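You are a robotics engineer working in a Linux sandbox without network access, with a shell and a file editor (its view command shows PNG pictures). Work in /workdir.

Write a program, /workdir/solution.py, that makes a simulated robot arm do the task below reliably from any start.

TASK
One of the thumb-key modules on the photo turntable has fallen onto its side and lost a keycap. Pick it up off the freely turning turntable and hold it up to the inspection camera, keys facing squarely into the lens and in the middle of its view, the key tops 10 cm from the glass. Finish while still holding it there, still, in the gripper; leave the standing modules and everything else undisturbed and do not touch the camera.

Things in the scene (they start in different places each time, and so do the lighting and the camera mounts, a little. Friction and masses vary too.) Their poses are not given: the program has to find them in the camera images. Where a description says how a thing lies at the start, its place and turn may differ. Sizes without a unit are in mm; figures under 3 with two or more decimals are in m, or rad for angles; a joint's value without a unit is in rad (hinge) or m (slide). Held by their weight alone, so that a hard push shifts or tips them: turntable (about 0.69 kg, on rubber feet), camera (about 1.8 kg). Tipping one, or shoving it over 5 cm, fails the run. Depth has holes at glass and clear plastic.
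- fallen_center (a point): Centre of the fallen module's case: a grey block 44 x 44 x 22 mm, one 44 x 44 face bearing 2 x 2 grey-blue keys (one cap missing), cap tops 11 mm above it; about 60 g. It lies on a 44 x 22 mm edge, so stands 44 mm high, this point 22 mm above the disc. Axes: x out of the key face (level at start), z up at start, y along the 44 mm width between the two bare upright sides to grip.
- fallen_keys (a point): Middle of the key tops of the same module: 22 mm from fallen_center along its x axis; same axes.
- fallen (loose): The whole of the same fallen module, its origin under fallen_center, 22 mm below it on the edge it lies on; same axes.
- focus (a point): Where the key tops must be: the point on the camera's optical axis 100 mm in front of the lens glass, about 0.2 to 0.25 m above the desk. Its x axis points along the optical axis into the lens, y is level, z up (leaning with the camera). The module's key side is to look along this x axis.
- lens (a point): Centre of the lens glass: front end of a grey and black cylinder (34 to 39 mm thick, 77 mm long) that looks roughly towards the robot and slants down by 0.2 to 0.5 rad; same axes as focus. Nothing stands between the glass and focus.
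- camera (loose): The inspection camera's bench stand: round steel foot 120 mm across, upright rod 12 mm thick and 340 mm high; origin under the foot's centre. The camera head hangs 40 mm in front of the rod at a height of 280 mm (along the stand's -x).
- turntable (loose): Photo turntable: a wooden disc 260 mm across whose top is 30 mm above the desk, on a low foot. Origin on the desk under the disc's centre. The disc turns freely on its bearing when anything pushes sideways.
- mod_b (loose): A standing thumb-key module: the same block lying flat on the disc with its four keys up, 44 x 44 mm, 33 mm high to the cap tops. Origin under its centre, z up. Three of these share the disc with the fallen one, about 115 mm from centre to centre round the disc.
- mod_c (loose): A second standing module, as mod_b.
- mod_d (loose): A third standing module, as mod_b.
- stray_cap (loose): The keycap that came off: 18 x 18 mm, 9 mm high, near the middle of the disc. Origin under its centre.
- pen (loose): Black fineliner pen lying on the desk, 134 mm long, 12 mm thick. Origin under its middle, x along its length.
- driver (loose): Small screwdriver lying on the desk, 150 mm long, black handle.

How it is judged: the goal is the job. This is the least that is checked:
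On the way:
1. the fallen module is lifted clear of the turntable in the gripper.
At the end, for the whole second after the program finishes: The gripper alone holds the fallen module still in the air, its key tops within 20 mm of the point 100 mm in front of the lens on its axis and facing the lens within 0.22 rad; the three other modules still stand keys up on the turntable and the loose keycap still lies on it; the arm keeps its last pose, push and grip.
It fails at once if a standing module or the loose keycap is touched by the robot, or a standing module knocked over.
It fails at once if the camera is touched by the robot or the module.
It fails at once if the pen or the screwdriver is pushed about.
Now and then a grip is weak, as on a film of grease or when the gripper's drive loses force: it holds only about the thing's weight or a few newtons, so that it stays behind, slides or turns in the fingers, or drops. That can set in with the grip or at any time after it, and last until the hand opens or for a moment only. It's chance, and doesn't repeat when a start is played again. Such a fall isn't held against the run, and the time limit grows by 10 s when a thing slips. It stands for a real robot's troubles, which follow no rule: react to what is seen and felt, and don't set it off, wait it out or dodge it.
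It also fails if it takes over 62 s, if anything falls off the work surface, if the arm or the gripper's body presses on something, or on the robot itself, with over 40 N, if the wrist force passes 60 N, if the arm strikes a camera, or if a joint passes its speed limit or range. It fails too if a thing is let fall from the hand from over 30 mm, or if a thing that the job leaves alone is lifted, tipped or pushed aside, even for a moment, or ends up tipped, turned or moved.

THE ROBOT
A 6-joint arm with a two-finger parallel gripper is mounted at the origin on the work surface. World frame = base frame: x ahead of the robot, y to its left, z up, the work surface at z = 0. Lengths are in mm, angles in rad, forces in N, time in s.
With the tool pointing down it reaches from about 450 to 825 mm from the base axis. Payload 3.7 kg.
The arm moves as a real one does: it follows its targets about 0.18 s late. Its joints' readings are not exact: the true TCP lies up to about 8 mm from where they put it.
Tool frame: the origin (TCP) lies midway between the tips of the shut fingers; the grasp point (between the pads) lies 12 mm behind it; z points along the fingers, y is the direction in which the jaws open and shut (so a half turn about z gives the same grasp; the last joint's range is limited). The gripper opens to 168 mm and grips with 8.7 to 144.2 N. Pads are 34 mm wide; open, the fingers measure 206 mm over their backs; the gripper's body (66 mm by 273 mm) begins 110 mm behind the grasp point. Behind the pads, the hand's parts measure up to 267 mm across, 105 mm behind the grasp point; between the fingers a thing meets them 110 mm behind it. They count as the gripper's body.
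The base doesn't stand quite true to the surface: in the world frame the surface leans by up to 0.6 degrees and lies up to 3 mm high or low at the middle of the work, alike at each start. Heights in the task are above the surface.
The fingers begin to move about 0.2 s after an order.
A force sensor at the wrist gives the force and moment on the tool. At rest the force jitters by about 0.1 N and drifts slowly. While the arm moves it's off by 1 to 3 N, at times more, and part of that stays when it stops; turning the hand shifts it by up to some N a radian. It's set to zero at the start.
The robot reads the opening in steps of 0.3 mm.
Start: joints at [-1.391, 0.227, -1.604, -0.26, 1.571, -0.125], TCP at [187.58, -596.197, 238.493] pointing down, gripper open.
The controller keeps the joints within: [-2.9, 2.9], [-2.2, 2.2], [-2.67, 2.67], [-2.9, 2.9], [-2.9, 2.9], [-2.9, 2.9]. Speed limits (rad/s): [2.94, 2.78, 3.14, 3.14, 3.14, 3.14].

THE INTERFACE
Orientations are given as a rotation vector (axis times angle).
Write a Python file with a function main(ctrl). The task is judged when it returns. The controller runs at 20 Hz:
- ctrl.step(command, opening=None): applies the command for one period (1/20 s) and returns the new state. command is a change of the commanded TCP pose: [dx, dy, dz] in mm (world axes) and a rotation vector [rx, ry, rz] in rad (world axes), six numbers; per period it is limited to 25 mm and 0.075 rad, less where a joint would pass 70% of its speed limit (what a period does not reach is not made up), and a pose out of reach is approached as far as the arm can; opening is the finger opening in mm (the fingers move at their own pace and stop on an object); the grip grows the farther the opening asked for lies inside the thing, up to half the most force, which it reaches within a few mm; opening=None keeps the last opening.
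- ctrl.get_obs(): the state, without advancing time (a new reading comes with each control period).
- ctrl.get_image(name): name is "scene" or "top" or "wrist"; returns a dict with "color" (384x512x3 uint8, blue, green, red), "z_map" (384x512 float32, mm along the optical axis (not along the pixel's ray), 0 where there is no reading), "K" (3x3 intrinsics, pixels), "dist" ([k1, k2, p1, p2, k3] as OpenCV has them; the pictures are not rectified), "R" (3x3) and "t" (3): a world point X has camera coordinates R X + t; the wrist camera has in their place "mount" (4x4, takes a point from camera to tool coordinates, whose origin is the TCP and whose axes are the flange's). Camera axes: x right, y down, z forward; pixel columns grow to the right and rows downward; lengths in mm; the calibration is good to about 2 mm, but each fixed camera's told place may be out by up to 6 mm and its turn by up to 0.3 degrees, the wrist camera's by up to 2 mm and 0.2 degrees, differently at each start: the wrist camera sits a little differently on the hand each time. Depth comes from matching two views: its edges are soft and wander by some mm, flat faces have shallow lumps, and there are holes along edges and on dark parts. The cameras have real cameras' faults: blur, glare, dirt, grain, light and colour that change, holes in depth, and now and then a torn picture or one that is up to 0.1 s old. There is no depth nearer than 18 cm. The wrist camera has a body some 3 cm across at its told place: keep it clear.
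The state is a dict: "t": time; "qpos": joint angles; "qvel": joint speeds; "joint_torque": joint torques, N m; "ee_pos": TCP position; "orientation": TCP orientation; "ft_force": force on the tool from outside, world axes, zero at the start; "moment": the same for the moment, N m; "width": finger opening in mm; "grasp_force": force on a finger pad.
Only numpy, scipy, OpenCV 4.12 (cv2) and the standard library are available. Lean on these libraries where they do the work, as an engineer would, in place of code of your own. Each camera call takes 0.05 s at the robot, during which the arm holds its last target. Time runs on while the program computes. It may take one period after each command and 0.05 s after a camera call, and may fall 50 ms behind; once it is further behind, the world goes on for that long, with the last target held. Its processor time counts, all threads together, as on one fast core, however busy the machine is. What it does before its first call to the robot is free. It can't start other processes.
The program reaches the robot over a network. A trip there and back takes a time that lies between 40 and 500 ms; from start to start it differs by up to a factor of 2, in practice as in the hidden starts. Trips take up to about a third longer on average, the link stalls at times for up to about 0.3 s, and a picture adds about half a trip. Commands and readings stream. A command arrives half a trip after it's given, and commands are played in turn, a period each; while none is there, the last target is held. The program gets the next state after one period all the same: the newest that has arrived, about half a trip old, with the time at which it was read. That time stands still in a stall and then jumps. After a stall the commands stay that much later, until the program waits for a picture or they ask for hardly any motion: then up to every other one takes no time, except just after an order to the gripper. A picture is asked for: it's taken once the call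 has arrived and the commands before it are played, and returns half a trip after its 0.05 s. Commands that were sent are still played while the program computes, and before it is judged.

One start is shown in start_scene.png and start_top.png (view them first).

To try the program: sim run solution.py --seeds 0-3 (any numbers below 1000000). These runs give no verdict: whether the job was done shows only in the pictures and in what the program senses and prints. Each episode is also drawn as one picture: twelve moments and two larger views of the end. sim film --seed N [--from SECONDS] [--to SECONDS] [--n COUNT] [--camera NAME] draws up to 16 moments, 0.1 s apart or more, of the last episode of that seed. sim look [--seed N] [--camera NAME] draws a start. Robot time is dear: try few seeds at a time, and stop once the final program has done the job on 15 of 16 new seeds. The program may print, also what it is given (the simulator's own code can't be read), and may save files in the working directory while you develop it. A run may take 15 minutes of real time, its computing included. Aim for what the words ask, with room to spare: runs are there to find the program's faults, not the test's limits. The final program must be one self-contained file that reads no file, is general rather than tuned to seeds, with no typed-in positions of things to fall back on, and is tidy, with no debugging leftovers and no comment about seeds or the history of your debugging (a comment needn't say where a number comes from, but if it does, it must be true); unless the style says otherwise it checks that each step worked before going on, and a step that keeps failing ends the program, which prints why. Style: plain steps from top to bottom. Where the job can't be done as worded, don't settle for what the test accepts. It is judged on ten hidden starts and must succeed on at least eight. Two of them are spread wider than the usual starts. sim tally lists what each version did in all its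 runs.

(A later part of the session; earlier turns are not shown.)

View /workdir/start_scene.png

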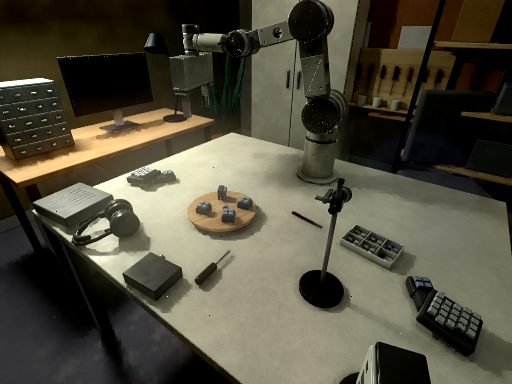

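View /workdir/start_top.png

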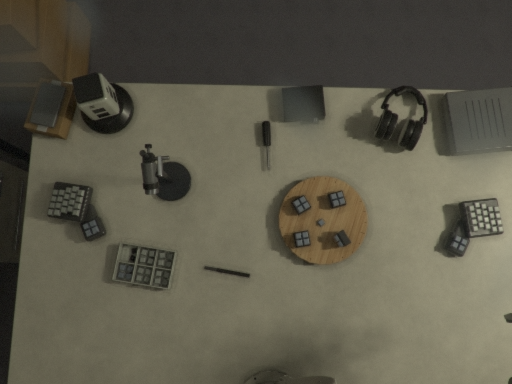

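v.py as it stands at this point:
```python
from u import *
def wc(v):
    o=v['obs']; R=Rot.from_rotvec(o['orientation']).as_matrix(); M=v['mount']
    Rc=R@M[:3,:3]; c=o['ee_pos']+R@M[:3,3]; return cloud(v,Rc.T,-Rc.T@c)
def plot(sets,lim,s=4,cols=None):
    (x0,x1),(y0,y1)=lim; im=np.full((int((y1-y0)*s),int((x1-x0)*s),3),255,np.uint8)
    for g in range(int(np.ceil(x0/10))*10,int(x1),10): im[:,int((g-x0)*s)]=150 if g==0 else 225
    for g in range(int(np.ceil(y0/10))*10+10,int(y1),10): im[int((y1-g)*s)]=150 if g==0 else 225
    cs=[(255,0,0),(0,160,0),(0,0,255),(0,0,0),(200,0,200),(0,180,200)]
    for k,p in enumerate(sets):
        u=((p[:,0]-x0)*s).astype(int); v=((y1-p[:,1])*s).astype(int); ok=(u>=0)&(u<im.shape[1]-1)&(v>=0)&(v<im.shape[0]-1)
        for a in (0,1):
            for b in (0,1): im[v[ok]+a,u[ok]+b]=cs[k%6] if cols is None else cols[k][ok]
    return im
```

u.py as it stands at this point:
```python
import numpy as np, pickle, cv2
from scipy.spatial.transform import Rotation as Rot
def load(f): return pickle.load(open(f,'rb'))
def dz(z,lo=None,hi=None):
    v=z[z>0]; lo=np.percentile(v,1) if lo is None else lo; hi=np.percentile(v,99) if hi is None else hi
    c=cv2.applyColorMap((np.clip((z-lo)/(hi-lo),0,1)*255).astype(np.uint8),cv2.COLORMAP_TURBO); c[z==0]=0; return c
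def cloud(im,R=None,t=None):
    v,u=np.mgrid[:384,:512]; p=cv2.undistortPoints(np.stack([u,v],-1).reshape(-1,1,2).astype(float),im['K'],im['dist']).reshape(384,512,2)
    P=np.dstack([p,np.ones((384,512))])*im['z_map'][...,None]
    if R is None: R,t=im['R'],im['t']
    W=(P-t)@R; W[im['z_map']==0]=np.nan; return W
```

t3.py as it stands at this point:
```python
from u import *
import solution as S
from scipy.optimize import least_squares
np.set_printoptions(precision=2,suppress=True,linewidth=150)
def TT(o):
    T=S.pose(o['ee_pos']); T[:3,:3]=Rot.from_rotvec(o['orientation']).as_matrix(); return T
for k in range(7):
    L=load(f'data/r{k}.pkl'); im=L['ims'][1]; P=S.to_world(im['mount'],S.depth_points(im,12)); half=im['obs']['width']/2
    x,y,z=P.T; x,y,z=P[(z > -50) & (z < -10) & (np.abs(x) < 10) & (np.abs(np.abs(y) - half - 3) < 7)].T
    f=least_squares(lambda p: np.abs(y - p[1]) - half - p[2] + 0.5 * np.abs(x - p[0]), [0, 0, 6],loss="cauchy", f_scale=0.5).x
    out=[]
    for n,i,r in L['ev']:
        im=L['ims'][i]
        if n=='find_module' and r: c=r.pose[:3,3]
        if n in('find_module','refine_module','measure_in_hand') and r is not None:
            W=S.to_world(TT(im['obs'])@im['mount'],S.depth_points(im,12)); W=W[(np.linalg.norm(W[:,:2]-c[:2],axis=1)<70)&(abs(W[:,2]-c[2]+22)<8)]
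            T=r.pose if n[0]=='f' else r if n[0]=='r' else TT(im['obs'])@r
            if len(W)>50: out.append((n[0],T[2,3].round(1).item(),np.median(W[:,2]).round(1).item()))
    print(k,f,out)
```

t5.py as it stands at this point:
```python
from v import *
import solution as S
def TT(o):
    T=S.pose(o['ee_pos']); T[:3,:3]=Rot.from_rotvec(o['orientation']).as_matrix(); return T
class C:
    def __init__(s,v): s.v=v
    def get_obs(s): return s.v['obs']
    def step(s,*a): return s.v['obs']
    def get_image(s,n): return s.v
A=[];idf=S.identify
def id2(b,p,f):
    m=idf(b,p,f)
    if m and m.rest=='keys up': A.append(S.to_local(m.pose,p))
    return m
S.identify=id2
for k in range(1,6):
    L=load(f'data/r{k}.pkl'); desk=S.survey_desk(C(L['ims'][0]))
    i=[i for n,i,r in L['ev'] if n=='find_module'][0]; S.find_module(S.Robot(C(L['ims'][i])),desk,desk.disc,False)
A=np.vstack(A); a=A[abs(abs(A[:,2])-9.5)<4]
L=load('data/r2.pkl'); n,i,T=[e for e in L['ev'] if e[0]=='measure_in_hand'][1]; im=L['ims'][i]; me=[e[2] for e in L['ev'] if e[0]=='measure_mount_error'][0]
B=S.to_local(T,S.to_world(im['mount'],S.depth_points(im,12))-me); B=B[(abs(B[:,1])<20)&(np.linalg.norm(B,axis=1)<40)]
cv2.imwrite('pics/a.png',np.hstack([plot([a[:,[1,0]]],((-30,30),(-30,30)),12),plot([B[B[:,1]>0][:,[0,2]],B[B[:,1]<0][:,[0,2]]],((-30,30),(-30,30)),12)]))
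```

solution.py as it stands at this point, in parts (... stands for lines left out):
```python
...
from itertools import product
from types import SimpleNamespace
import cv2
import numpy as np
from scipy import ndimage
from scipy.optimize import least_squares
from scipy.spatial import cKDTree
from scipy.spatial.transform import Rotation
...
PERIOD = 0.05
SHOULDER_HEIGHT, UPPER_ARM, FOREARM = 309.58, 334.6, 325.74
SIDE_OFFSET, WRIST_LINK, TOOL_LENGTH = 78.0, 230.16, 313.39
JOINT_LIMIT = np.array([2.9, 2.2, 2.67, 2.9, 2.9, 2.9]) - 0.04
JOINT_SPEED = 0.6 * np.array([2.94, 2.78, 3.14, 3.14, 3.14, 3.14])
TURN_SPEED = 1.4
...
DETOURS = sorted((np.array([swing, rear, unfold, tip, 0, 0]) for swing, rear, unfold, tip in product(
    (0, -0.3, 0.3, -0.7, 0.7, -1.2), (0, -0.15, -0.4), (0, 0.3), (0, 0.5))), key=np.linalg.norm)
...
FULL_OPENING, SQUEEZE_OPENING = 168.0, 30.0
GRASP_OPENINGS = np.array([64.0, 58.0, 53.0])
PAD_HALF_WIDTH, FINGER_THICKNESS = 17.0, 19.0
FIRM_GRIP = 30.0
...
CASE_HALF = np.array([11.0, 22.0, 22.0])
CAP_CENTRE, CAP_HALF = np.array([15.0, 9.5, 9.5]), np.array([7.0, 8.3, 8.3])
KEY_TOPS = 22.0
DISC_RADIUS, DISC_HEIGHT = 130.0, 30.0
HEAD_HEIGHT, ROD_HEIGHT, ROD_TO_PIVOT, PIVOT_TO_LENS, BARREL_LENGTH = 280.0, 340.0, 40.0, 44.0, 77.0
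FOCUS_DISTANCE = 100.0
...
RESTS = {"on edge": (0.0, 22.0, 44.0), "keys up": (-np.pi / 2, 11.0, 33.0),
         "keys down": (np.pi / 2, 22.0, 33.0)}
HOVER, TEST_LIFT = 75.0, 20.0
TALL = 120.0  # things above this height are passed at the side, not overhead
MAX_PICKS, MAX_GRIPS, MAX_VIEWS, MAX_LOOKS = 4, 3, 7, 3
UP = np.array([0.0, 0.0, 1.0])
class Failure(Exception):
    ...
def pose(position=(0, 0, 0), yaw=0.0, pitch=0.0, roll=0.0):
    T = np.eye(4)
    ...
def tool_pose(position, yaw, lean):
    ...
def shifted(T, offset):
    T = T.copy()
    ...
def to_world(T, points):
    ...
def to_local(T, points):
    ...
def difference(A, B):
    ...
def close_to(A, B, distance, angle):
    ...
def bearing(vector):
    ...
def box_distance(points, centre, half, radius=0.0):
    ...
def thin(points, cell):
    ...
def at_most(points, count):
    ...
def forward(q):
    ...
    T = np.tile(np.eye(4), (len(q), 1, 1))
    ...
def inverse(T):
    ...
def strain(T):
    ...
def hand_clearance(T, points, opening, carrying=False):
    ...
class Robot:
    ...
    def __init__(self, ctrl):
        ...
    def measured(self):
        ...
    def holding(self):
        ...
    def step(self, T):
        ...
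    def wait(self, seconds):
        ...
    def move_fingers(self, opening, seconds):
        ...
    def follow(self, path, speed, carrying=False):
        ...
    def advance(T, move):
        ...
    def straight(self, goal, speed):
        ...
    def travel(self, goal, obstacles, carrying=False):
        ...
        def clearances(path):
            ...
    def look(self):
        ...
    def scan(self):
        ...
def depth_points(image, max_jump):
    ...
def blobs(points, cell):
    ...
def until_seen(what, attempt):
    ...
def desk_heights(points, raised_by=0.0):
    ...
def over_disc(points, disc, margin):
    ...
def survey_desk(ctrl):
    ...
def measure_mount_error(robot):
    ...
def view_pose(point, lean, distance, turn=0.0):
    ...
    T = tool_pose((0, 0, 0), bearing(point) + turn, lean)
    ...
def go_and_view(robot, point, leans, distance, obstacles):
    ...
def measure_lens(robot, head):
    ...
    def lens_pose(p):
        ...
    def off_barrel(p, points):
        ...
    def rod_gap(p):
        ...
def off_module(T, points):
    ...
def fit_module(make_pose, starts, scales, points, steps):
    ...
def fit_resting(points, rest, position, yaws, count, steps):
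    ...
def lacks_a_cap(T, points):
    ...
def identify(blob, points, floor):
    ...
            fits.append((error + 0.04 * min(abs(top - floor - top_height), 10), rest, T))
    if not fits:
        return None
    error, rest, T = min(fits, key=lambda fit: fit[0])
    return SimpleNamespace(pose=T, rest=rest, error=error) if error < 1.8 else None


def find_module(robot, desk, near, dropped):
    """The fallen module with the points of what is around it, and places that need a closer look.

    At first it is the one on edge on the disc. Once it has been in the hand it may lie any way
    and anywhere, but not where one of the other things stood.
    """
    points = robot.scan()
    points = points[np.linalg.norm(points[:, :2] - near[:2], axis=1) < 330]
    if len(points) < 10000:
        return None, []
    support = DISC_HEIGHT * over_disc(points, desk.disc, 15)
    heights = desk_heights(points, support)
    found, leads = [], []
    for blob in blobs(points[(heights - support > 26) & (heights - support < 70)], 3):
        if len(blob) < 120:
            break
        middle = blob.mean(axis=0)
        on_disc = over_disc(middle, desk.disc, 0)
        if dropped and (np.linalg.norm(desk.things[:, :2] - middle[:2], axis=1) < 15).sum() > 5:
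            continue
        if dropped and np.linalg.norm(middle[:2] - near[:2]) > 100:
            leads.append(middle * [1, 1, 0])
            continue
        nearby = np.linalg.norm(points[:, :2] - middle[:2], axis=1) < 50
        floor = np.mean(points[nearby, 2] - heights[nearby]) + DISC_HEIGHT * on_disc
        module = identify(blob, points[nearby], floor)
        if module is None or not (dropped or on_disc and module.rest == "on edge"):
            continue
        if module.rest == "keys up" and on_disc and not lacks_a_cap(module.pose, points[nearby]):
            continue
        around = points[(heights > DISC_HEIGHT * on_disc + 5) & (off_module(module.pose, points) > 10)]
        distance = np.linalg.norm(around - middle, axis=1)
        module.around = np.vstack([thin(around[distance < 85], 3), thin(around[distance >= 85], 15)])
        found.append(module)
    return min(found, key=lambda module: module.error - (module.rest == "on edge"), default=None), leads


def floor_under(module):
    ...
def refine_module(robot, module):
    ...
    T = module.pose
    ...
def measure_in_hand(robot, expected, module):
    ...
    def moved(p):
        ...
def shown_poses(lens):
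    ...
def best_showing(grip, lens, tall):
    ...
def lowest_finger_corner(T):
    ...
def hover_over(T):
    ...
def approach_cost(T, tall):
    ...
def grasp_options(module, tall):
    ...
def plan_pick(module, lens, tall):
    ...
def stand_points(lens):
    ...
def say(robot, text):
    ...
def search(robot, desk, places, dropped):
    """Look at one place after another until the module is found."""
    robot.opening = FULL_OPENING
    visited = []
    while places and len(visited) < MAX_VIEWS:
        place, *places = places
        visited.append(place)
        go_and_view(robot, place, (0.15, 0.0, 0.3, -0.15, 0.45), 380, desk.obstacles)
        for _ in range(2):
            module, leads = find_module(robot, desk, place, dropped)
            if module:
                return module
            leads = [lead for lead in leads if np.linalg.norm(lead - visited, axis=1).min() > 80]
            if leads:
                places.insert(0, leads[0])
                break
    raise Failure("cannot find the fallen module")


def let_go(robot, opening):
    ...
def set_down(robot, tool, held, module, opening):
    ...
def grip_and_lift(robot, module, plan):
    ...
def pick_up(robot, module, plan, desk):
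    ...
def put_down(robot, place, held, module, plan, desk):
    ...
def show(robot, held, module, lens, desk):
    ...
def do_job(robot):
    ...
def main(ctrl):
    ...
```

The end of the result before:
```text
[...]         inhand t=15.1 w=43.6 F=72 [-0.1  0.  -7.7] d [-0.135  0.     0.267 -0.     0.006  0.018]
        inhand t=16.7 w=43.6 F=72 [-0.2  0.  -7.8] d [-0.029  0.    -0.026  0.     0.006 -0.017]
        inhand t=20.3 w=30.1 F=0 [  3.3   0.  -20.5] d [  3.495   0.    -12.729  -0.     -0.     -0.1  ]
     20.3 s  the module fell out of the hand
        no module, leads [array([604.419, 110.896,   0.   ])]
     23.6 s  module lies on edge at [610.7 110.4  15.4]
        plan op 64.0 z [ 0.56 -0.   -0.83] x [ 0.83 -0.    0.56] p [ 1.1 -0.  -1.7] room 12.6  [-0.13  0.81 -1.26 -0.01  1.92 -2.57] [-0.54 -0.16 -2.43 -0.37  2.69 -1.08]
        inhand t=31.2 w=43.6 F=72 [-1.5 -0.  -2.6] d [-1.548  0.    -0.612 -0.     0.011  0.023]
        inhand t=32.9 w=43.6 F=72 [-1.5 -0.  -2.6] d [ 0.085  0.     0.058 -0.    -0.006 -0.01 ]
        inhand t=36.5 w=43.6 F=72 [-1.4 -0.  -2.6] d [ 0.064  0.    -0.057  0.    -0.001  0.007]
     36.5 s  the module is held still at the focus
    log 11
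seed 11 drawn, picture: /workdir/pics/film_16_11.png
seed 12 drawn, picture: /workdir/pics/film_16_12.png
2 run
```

```bash
cd /workdir; python3 mk.py "(32,8,52)"; sim run dev.py --seeds 9-9
python3 mk.py "(22,8,52)"; cat >> dev.py <<'E'
_pp=plan_pick; _bs=best_showing
def plan_pick(m,l,t):
    global best_showing
    if m.rest!='on edge': best_showing=lambda *a:(np.inf,None)
    try: return _pp(m,l,t)
    finally: best_showing=_bs
E
sim run dev.py --seeds 9-9
python3 mk.py; cat >> dev.py <<'E'
_sh=show
def show(*a):
    ok,h=_sh(*a); return ok and STATE['showing']>1,h
E
sim run dev.py --seeds 3-3
```

```text
seed 9: ran (41.63 s, 0.62 s of it while the program computed)
  peaks (forces smoothed over 0.04 s; joint_speed as a share of its limit): {'wrist_N': 4.55, 'joint_speed': 0.59}
  printed:
        mount [-0.07  0.9   0.  ]
      5.8 s  lens at [631.1 327.  255.5], axis [ 0.953 -0.052  0.298]
      8.9 s  module lies on edge at [ 536.8 -200.    46.6]
        plan op 64.0 z [ 0. -0. -1.] x [ 1. -0.  0.] p [ 0.  0. -2.] room 9.9  [-0.49  0.42 -2.06 -0.91  1.57 -1.76] [ 0.53  0.13 -2.04 -0.85  1.41  0.56]
        inhand t=16.2 w=43.6 F=72 [-0.5  0.  -2.2] d [-0.463  0.    -0.181  0.     0.009 -0.013]
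        inhand t=17.9 w=43.6 F=72 [-0.4  0.  -2.2] d [ 0.087  0.    -0.008 -0.     0.011  0.009]
        inhand t=22.1 w=30.1 F=0 [  3.4   0.  -15.7] d [  3.801   0.    -13.462   0.      0.001  -0.079]
     22.1 s  the module fell out of the hand
     23.9 s  module lies keys up at [614.  253.2   0.9]
        plan op 64.0 z [-0.76 -0.64 -0.  ] x [-0.64  0.76  0.  ] p [ 4.5 -2.6  0. ] room 11.5  [ 0.55  1.01 -1.9  -1.67  0.94 -2.1 ] [ 0.34  0.79 -0.62  0.7   1.78 -2.81]
        inhand t=31.9 w=43.6 F=72 [ 4.5 -0.   0.1] d [-0.337  0.    -1.674  0.     0.006 -0.006]
        inhand t=33.7 w=43.6 F=72 [ 4.4 -0.   0. ] d [-0.098  0.    -0.033 -0.    -0.005 -0.004]
        inhand t=37.7 w=43.6 F=72 [ 4.3 -0.   0.1] d [-0.118  0.     0.071 -0.     0.002  0.005]
     37.7 s  the module is held still at the focus
    log 12
seed 9 drawn, picture: /workdir/pics/film_17_9.png
1 run
seed 9: ran (63.13 s, 1.03 s of it while the program computed)
  peaks (forces smoothed over 0.04 s; joint_speed as a share of its limit): {'wrist_N': 4.18, 'joint_speed': 0.52}
  printed:
        mount [0.11 0.98 0.  ]
      5.8 s  lens at [631.1 326.8 255.3], axis [ 0.953 -0.053  0.299]
      8.9 s  module lies on edge at [ 536.7 -199.7   46.4]
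        plan op 64.0 z [ 0. -0. -1.] x [1. 0. 0.] p [-0.  0. -2.] room 7.1  [-0.49  0.42 -2.06 -0.91  1.57 -1.79] [ 0.53  0.13 -2.04 -0.85  1.4   0.57]
        inhand t=16.4 w=43.6 F=72 [-0.4  0.  -2.1] d [-0.411  0.    -0.137  0.     0.013 -0.013]
        inhand t=18.1 w=43.6 F=72 [-0.5  0.  -2.2] d [-0.063  0.    -0.092  0.    -0.002  0.004]
        inhand t=22.1 w=30.1 F=0 [  2.9   0.  -15.8] d [  3.423   0.    -13.563   0.      0.005  -0.094]
     22.1 s  the module fell out of the hand
        no module, leads [array([630.155, 225.994,   0.   ])]
     26.3 s  module lies keys down at [630.8 226.3  12.8]
        plan op 64.0 z [0.76 0.64 0.  ] x [-0.64  0.76 -0.  ] p [ 3.1  2.6 -0. ] room 25.9 relay [-0.07  0.77 -1.68 -0.67  2.24 -1.91] None
        inhand t=33.4 w=43.6 F=72 [-0.5  0.  -3.3] d [-0.494  0.     0.656 -0.     0.004  0.009]
        inhand t=35.1 w=43.6 F=72 [-0.5  0.  -3.4] d [-0.019  0.    -0.007  0.    -0.002  0.003]
     35.7 s  laying the module down so that it can be gripped for showing
        inhand t=39.7 w=43.6 F=72 [-0.3  0.  -3.4] d [ 0.213  0.    -0.022  0.     0.001 -0.004]
     46.8 s  module lies on edge at [630.  227.2  11.9]
        plan op 64.0 z [ 0.3   0.   -0.96] x [-0.96 -0.   -0.3 ] p [ 2.4 -0.  -7.6] room 14.4  [ 0.11  0.74 -1.58 -0.6   1.84  1.07] [ 0.63  0.28 -2.27 -1.47  1.21 -2.55]
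        inhand t=54.1 w=43.6 F=72 [ 2.1  0.  -8.5] d [ 2.119  0.    -0.496 -0.     0.005  0.013]
        inhand t=55.9 w=43.6 F=72 [ 2.2  0.  -8.5] d [ 0.088  0.     0.028 -0.    -0.003 -0.006]
     59.0 s  stopped: dev timeout
    log 13
seed 9 drawn, picture: /workdir/pics/film_18_9.png
1 run
seed 3: ran (56.47 s, 0.57 s of it while the program computed)
  peaks (forces smoothed over 0.04 s; joint_speed as a share of its limit): {'wrist_N': 2.75, 'joint_speed': 0.48}
  printed:
        mount [-0.38  0.08  0.  ]
      5.1 s  lens at [606.1 356.  254.4], axis [0.906 0.303 0.296]
      8.0 s  module lies on edge at [ 591.7 -207.5   46.5]
        plan op 64.0 z [ 0. -0. -1.] x [1. 0. 0.] p [ 0.  0. -8.] room 44.4  [-0.46  0.55 -1.86 -0.84  1.57  2.4 ] [ 0.46  0.06 -2.18 -0.96  1.53  0.13]
        inhand t=15.2 w=43.6 F=72 [ 0.3  0.  -8.1] d [ 0.349  0.    -0.068 -0.     0.008  0.004]
        inhand t=16.7 w=43.9 F=12 [ 0.2  0.  -8.1] d [-0.1    0.    -0.046  0.    -0.002  0.003]
     16.7 s  the module did not come up firmly with the hand
        inhand t=23.9 w=43.6 F=72 [-0.2  0.  -8. ] d [-0.224  0.    -0.039  0.     0.006 -0.002]
        inhand t=25.3 w=43.6 F=72 [-0.2  0.  -8.1] d [ 0.069  0.    -0.018 -0.     0.     0.007]
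        inhand t=29.7 w=43.6 F=72 [-0.4  0.  -8.1] d [-0.239  0.    -0.037 -0.    -0.003 -0.011]
     29.7 s  the module is slipping: putting it back for a new grip
        inhand t=33.4 w=43.6 F=72 [-0.2  0.  -8.1] d [ 0.197  0.     0.017 -0.     0.     0.008]
     40.5 s  module lies on edge at [ 592.  -207.9   46.2]
        plan op 64.0 z [ 0.3  -0.   -0.96] x [ 0.96 -0.    0.3 ] p [ 2.4 -0.  -7.6] room 15.7  [-0.38  0.66 -1.5  -0.35  1.39  2.51] [ 0.49  0.25 -2.44 -1.71  1.48  0.14]
        inhand t=47.7 w=43.6 F=72 [-0.  -0.  -8.4] d [-0.005  0.    -0.352  0.     0.009 -0.012]
        inhand t=49.1 w=43.6 F=72 [ 0.1 -0.  -8.3] d [ 0.13   0.     0.088 -0.     0.     0.011]
        inhand t=53.6 w=43.6 F=72 [ 0.1 -0.  -8.4] d [-0.056  0.    -0.095  0.     0.002 -0.006]
     53.6 s  the module is held still at the focus
    log 14
seed 3 drawn, picture: /workdir/pics/film_19_3.png
1 run
```

```bash
cd /workdir; cat > t6.py <<'E'
from v import *
import solution as S,sys
t=[]
for k in sys.argv[1:]:
    L=load(f'data/r{k}.pkl')
    for n,i,m in L['ev']:
        if n=='find_module' and m and m.rest=='on edge':
            A=S.to_local(m.pose,m.around); I=plot([A[:,:2]],((-90,90),(-90,90)),2,[dz(A[:,2][None]+100,78,130)[0]])
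            cv2.rectangle(I,(180-22,180-44),(180+44,180+44),(0,0,0)); cv2.rectangle(I,(180-34,180-102),(180+34,180+102),(0,0,255)); cv2.putText(I,k,(5,20),0,.7,(0,0,255),2); t.append(I)
while len(t)%5: t.append(t[0]*0)
cv2.imwrite('pics/a.png',np.vstack([np.hstack(t[i:i+5]) for i in range(0,len(t),5)]))
E
python3 t6.py 9 10 11 12 13 14
```

View /workdir/pics/a.png

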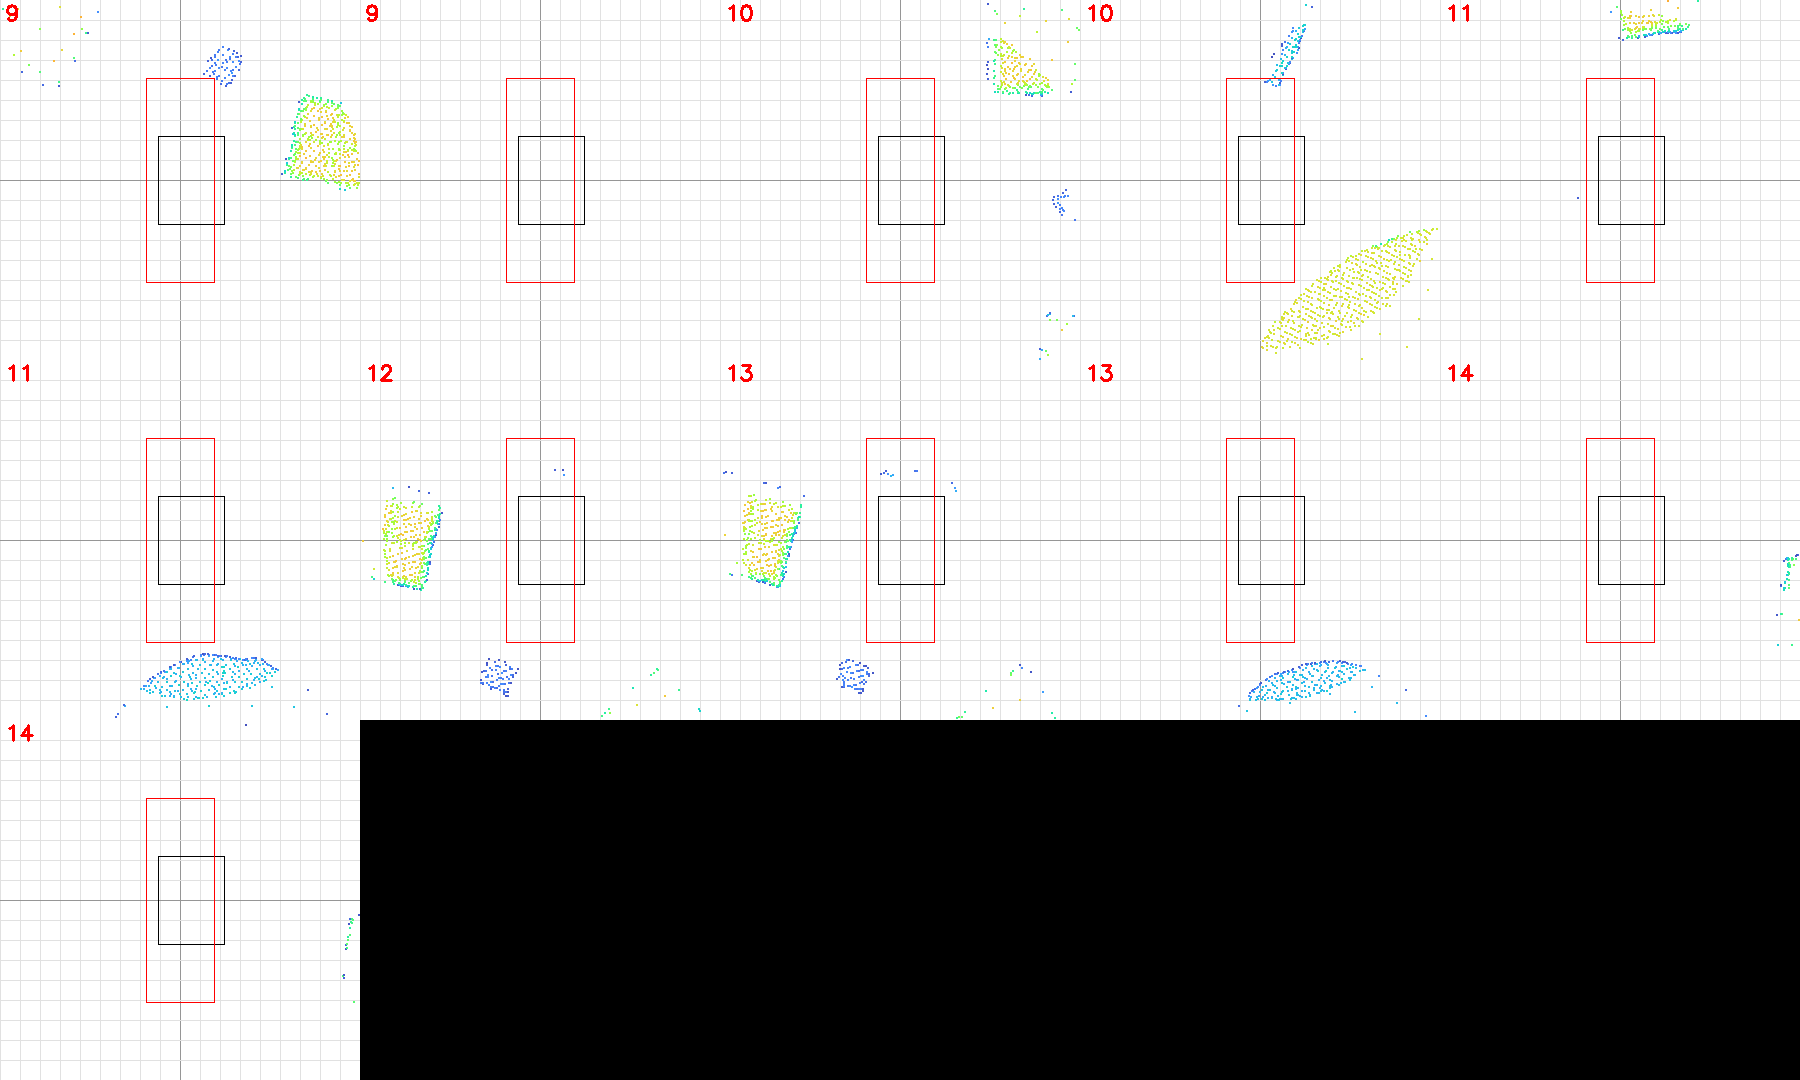

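```bash
cd /workdir; python3 - <<'E'
s=open('solution.py').read()
def rep(a,b):
    global s
    assert s.count(a)==1,(s.count(a),a); s=s.replace(a,b)
rep("""        distance = np.linalg.norm(around - middle, axis=1)
        module.around = np.vstack([thin(around[distance < 85], 3), thin(around[distance >= 85], 15)])
""","""        distance = np.linalg.norm(around - middle, axis=1)
        samples = np.vstack([thin(around[distance < 85], 3), thin(around[distance >= 85], 15)])
        # Real surfaces give dense points; what is smeared across edges is sparse.
        module.around = samples[cKDTree(around).query_ball_point(samples, 3.5, return_length=True) >= 8]
""")
open('solution.py','w').write(s)
E
cat > t7.py <<'E'
from u import *
import solution as S, sys, time
class C:
    def __init__(s,v): s.v=v
    def get_obs(s): return s.v['obs']
    def step(s,*a): return s.v['obs']
    def get_image(s,n): return s.v
for k in range(15):
    L=load(f'data/r{k}.pkl'); desk=S.survey_desk(C(L['ims'][0])); first=True
    lens=S.measure_lens(S.Robot(C(L['ims'][2])),desk.head); tall=np.vstack([desk.obstacles,S.stand_points(lens)]); tall=tall[tall[:,2]>120]
    for n,i,r in L['ev']:
        if n=='find_module' and r:
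            R=S.Robot(C(L['ims'][i])); t=time.process_time(); m,_=S.find_module(R,desk,desk.disc if first else r.pose[:3,3],not first)
            if first: desk.things=desk.things[np.linalg.norm(desk.things[:,:2]-m.pose[:2,3],axis=1)>38]
            try: p=S.plan_pick(m,lens,tall); print(k,m.rest,p.opening,p.grip[:3,2].round(2),p.grip[:3,3].round(1),S.hand_clearance(m.pose@p.grip,m.around,p.opening).round(1),round(time.process_time()-t,2))
            except Exception as e: print(k,repr(e))
            first=False
E
OMP_NUM_THREADS=1 python3 t7.py; sed -n 1,60p solution.py; sed -n 165,275p solution.py
```

```text
0 on edge 58.0 [-0.  0. -1.] [ 0.  0. -8.] 10.3 0.27
1 on edge 58.0 [-0.  0. -1.] [ 0. -0. -8.] 9.7 0.27
1 on edge 64.0 [-0.  0. -1.] [ 0. -0. -8.] 8.6 0.17
2 on edge 64.0 [ 0. -0. -1.] [ 0.  0. -8.] 30.5 0.27
3 on edge 64.0 [ 0.  0. -1.] [ 0.  0. -8.] 46.3 0.25
4 on edge 53.0 [-0. -0. -1.] [-0. -0. -8.] 8.8 0.29
5 on edge 64.0 [ 0.  0. -1.] [ 0.  0. -8.] 19.5 0.26
6 on edge 64.0 [ 0. -0. -1.] [-0.  0. -8.] 28.0 0.23
6 keys down 64.0 [ 0.66 -0.   -0.75] [-10.8   0.  -10.5] 9.0 0.11
7 on edge 64.0 [ 0. -0. -1.] [-0.  0. -8.] 14.4 0.26
7 keys down 64.0 [ 0.66 -0.    0.75] [ 4.7  0.  12. ] 113.6 0.1
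8 on edge 64.0 [ 0. -0. -1.] [ 0.  0. -8.] 27.8 0.29
8 on edge 64.0 [ 0. -0. -1.] [ 0.  0. -8.] 135.4 0.17
8 on edge 64.0 [-0. -0. -1.] [ 0.  0. -8.] 50.7 0.19
9 on edge 58.0 [ 0.15 -0.   -0.99] [ 1.2  0.  -7.9] 8.4 0.34
9 on edge 64.0 [-0. -0. -1.] [ 0.  0. -8.] 88.9 0.19
10 on edge 64.0 [-0. -0. -1.] [ 0.  0. -8.] 29.6 0.3
10 on edge 58.0 [ 0. -0. -1.] [-0.  0.  4.] 8.5 0.21
11 on edge 64.0 [ 0. -0. -1.] [ 0.  0. -8.] 20.3 0.32
11 on edge 64.0 [ 0.56 -0.   -0.83] [ 1.1  0.  -1.7] 12.4 0.14
12 on edge 64.0 [-0. -0. -1.] [ 0.  0. -8.] 12.9 0.29
12 keys up 64.0 [-0.76 -0.64 -0.  ] [ 4.5 -2.6  0. ] 11.7 0.11
13 on edge 64.0 [ 0. -0. -1.] [ 0. -0. -8.] 13.6 0.31
13 keys down 64.0 [0.66 0.75 0.  ] [ 4.7 12.   0. ] 21.7 0.12
13 on edge 64.0 [ 0.3   0.   -0.96] [ 2.4  0.  -7.6] 15.0 0.15
14 on edge 64.0 [ 0. -0. -1.] [ 0. -0. -8.] 52.7 0.27
14 on edge 64.0 [ 0. -0. -1.] [ 0.  0. -8.] 43.7 0.18
"""Pick the fallen thumb-key module off the turntable and hold it up to the inspection camera.

Units are mm, rad, N and s. Poses are 4x4 matrices. The module's frame has its origin in the
middle of the case and x out of the key face; the lens frame has x along the axis into the lens.
"""
from itertools import product
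from types import SimpleNamespace

import cv2
import numpy as np
from scipy import ndimage
from scipy.optimize import least_squares
from scipy.spatial import cKDTree
from scipy.spatial.transform import Rotation

# Arm
PERIOD = 0.05
SHOULDER_HEIGHT, UPPER_ARM, FOREARM = 309.58, 334.6, 325.74
SIDE_OFFSET, WRIST_LINK, TOOL_LENGTH = 78.0, 230.16, 313.39
JOINT_LIMIT = np.array([2.9, 2.2, 2.67, 2.9, 2.9, 2.9]) - 0.04
JOINT_SPEED = 0.6 * np.array([2.94, 2.78, 3.14, 3.14, 3.14, 3.14])
TURN_SPEED = 1.4
# Offsets of the first four joints at the middle of a path, smallest first.
DETOURS = sorted((np.array([swing, rear, unfold, tip, 0, 0]) for swing, rear, unfold, tip in product(
    (0, -0.3, 0.3, -0.7, 0.7, -1.2), (0, -0.15, -0.4), (0, 0.3), (0, 0.5))), key=np.linalg.norm)

# Gripper
FULL_OPENING, SQUEEZE_OPENING = 168.0, 30.0
GRASP_OPENINGS = np.array([64.0, 58.0, 53.0])
PAD_HALF_WIDTH, FINGER_THICKNESS = 17.0, 19.0
FIRM_GRIP = 30.0

# Things
CASE_HALF = np.array([11.0, 22.0, 22.0])
CAP_CENTRE, CAP_HALF = np.array([15.0, 9.5, 9.5]), np.array([7.0, 8.3, 8.3])
KEY_TOPS = 22.0
DISC_RADIUS, DISC_HEIGHT = 130.0, 30.0
HEAD_HEIGHT, ROD_HEIGHT, ROD_TO_PIVOT, PIVOT_TO_LENS, BARREL_LENGTH = 280.0, 340.0, 40.0, 44.0, 77.0
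FOCUS_DISTANCE = 100.0
# How the module can lie: its pitch, and the heights of its centre and its top above the support.
RESTS = {"on edge": (0.0, 22.0, 44.0), "keys up": (-np.pi / 2, 11.0, 33.0),
         "keys down": (np.pi / 2, 22.0, 33.0)}

HOVER, TEST_LIFT = 75.0, 20.0
TALL = 120.0  # things above this height are passed at the side, not overhead
MAX_PICKS, MAX_GRIPS, MAX_VIEWS, MAX_LOOKS = 4, 3, 7, 3
UP = np.array([0.0, 0.0, 1.0])


class Failure(Exception):
    """A step keeps failing, so the job cannot go on."""


# ---------------------------------------------------------------- geometry

def pose(position=(0, 0, 0), yaw=0.0, pitch=0.0, roll=0.0):
    T = np.eye(4)
    T[:3, :3] = Rotation.from_euler("ZYX", [yaw, pitch, roll]).as_matrix()
    T[:3, 3] = position
    return T
             ((0, 0, -235), (33, 137, 118)), ((70, 0, -225), (45, 30, 30))]
    if carrying:
        boxes.append(((0, 0, -8), (28, 22, 30)))
    return np.min([box_distance(local, *box).min(axis=-1, initial=np.inf) for box in boxes], axis=0)


# ---------------------------------------------------------------- the robot

class Robot:
    """Keeps track of the commanded pose, plays smooth paths and takes pictures at rest."""

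    def __init__(self, ctrl):
        self.ctrl = ctrl
        self.obs = ctrl.get_obs()
        self.target = self.measured()
        self.opening = FULL_OPENING
        self.mount_error = np.zeros(3)
        self.last_grip = None  # where the fingers last pressed on something

    def measured(self):
        T = pose(self.obs["ee_pos"])
        T[:3, :3] = Rotation.from_rotvec(self.obs["orientation"]).as_matrix()
        return T

    def holding(self):
        return self.obs["width"] > SQUEEZE_OPENING + 2

    def step(self, T):
        self.obs = self.ctrl.step(difference(self.target, T), self.opening)
        self.target = T
        if self.obs["grasp_force"] > 1:
            self.last_grip = self.obs["ee_pos"]

    def wait(self, seconds):
        for _ in range(round(seconds / PERIOD)):
            self.step(self.target)

    def move_fingers(self, opening, seconds):
        for self.opening in np.linspace(self.opening, opening, round(seconds / PERIOD) + 1)[1:]:
            self.step(self.target)

    def follow(self, path, speed, carrying=False):
        """Play a list of poses with soft start and stop; a carry ends early if the hand is empty."""
        moves = difference(path[:-1], path[1:])
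        joint_moves = np.nan_to_num(np.abs(np.diff(inverse(path), axis=0)))
        times = np.max([np.linalg.norm(moves[:, :3], axis=1) / speed,
                        np.linalg.norm(moves[:, 3:], axis=1) / TURN_SPEED,
                        (joint_moves / JOINT_SPEED).max(axis=1)], axis=0) + 1e-6
        clock = np.r_[0, np.cumsum(times)]
        ramp = np.hanning(10 if clock[-1] < 0.8 else 16)[1:-1]
        progress = np.cumsum(np.convolve(np.ones(int(clock[-1] / PERIOD) + 1), ramp))
        for s in np.interp(progress / progress[-1] * clock[-1], clock, np.arange(len(path))):
            if carrying and not self.holding():
                return
            i = min(int(s), len(moves) - 1)
            self.step(self.advance(path[i], (s - i) * moves[i]))

    @staticmethod
    def advance(T, move):
        T = shifted(T, move[:3])
        T[:3, :3] = Rotation.from_rotvec(move[3:]).as_matrix() @ T[:3, :3]
        return T

    def straight(self, goal, speed):
        move = difference(self.target, goal)
        path = np.array([self.advance(self.target, s * move) for s in np.linspace(0, 1, 8)])
        if np.isnan(inverse(path)).any():
            raise Failure("a straight move leaves the arm's range")
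        self.follow(path, speed)

    def travel(self, goal, obstacles, carrying=False):
        """Swing to the goal in joint space, bowing the path where it has to keep clear of things."""
        ends = inverse(np.array([self.target, goal]))
        if np.isnan(ends).any():
            raise Failure("a pose is out of the arm's range")
        s = np.linspace(0, 1, 31)[:, None]
        direct, bow = ends[0] + s * s * (3 - 2 * s) * (ends[1] - ends[0]), 4 * s * (1 - s)

        def clearances(path):
            """Least room over the low things and beside the tall ones."""
            opening, tall = max(self.opening, 2 * CASE_HALF[1]), obstacles[:, 2] > TALL
            return np.array([hand_clearance(path, obstacles[part], opening, carrying).min()
                             for part in (~tall, tall)])

        wanted = np.minimum(40, 0.8 * clearances(np.array([self.target, goal])))
        lowest = min(self.target[2, 3], goal[2, 3], 100) - 5
        for detour in DETOURS:
            path = forward(direct + bow * detour)
            if path[:, 2, 3].min() > lowest and np.isfinite(inverse(path)).all() and (clearances(path) > wanted).all():
                return self.follow(path, 350 if carrying else 470, carrying)
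        raise Failure("no clear path for the hand")

    def look(self):
        """Wrist camera's points in the tool frame, taken with the arm at rest."""
        self.wait(0.3)
        for _ in range(MAX_LOOKS):
            image = self.ctrl.get_image("wrist")
            self.obs = self.ctrl.get_obs()
            if np.abs(self.obs["qvel"]).max() < 0.02:
                break
        if not close_to(self.target, self.measured(), 3, 0.015):
            self.target = self.measured()
        return to_world(image["mount"], depth_points(image, 12)) - self.mount_error

    def scan(self):
        """Wrist camera's points in the world frame, without the hand's own parts."""
        points = self.look()
        own = (np.abs(points[:, 0]) < 40) & (points[:, 2] < 15)
        return to_world(self.measured(), points[~own])
```

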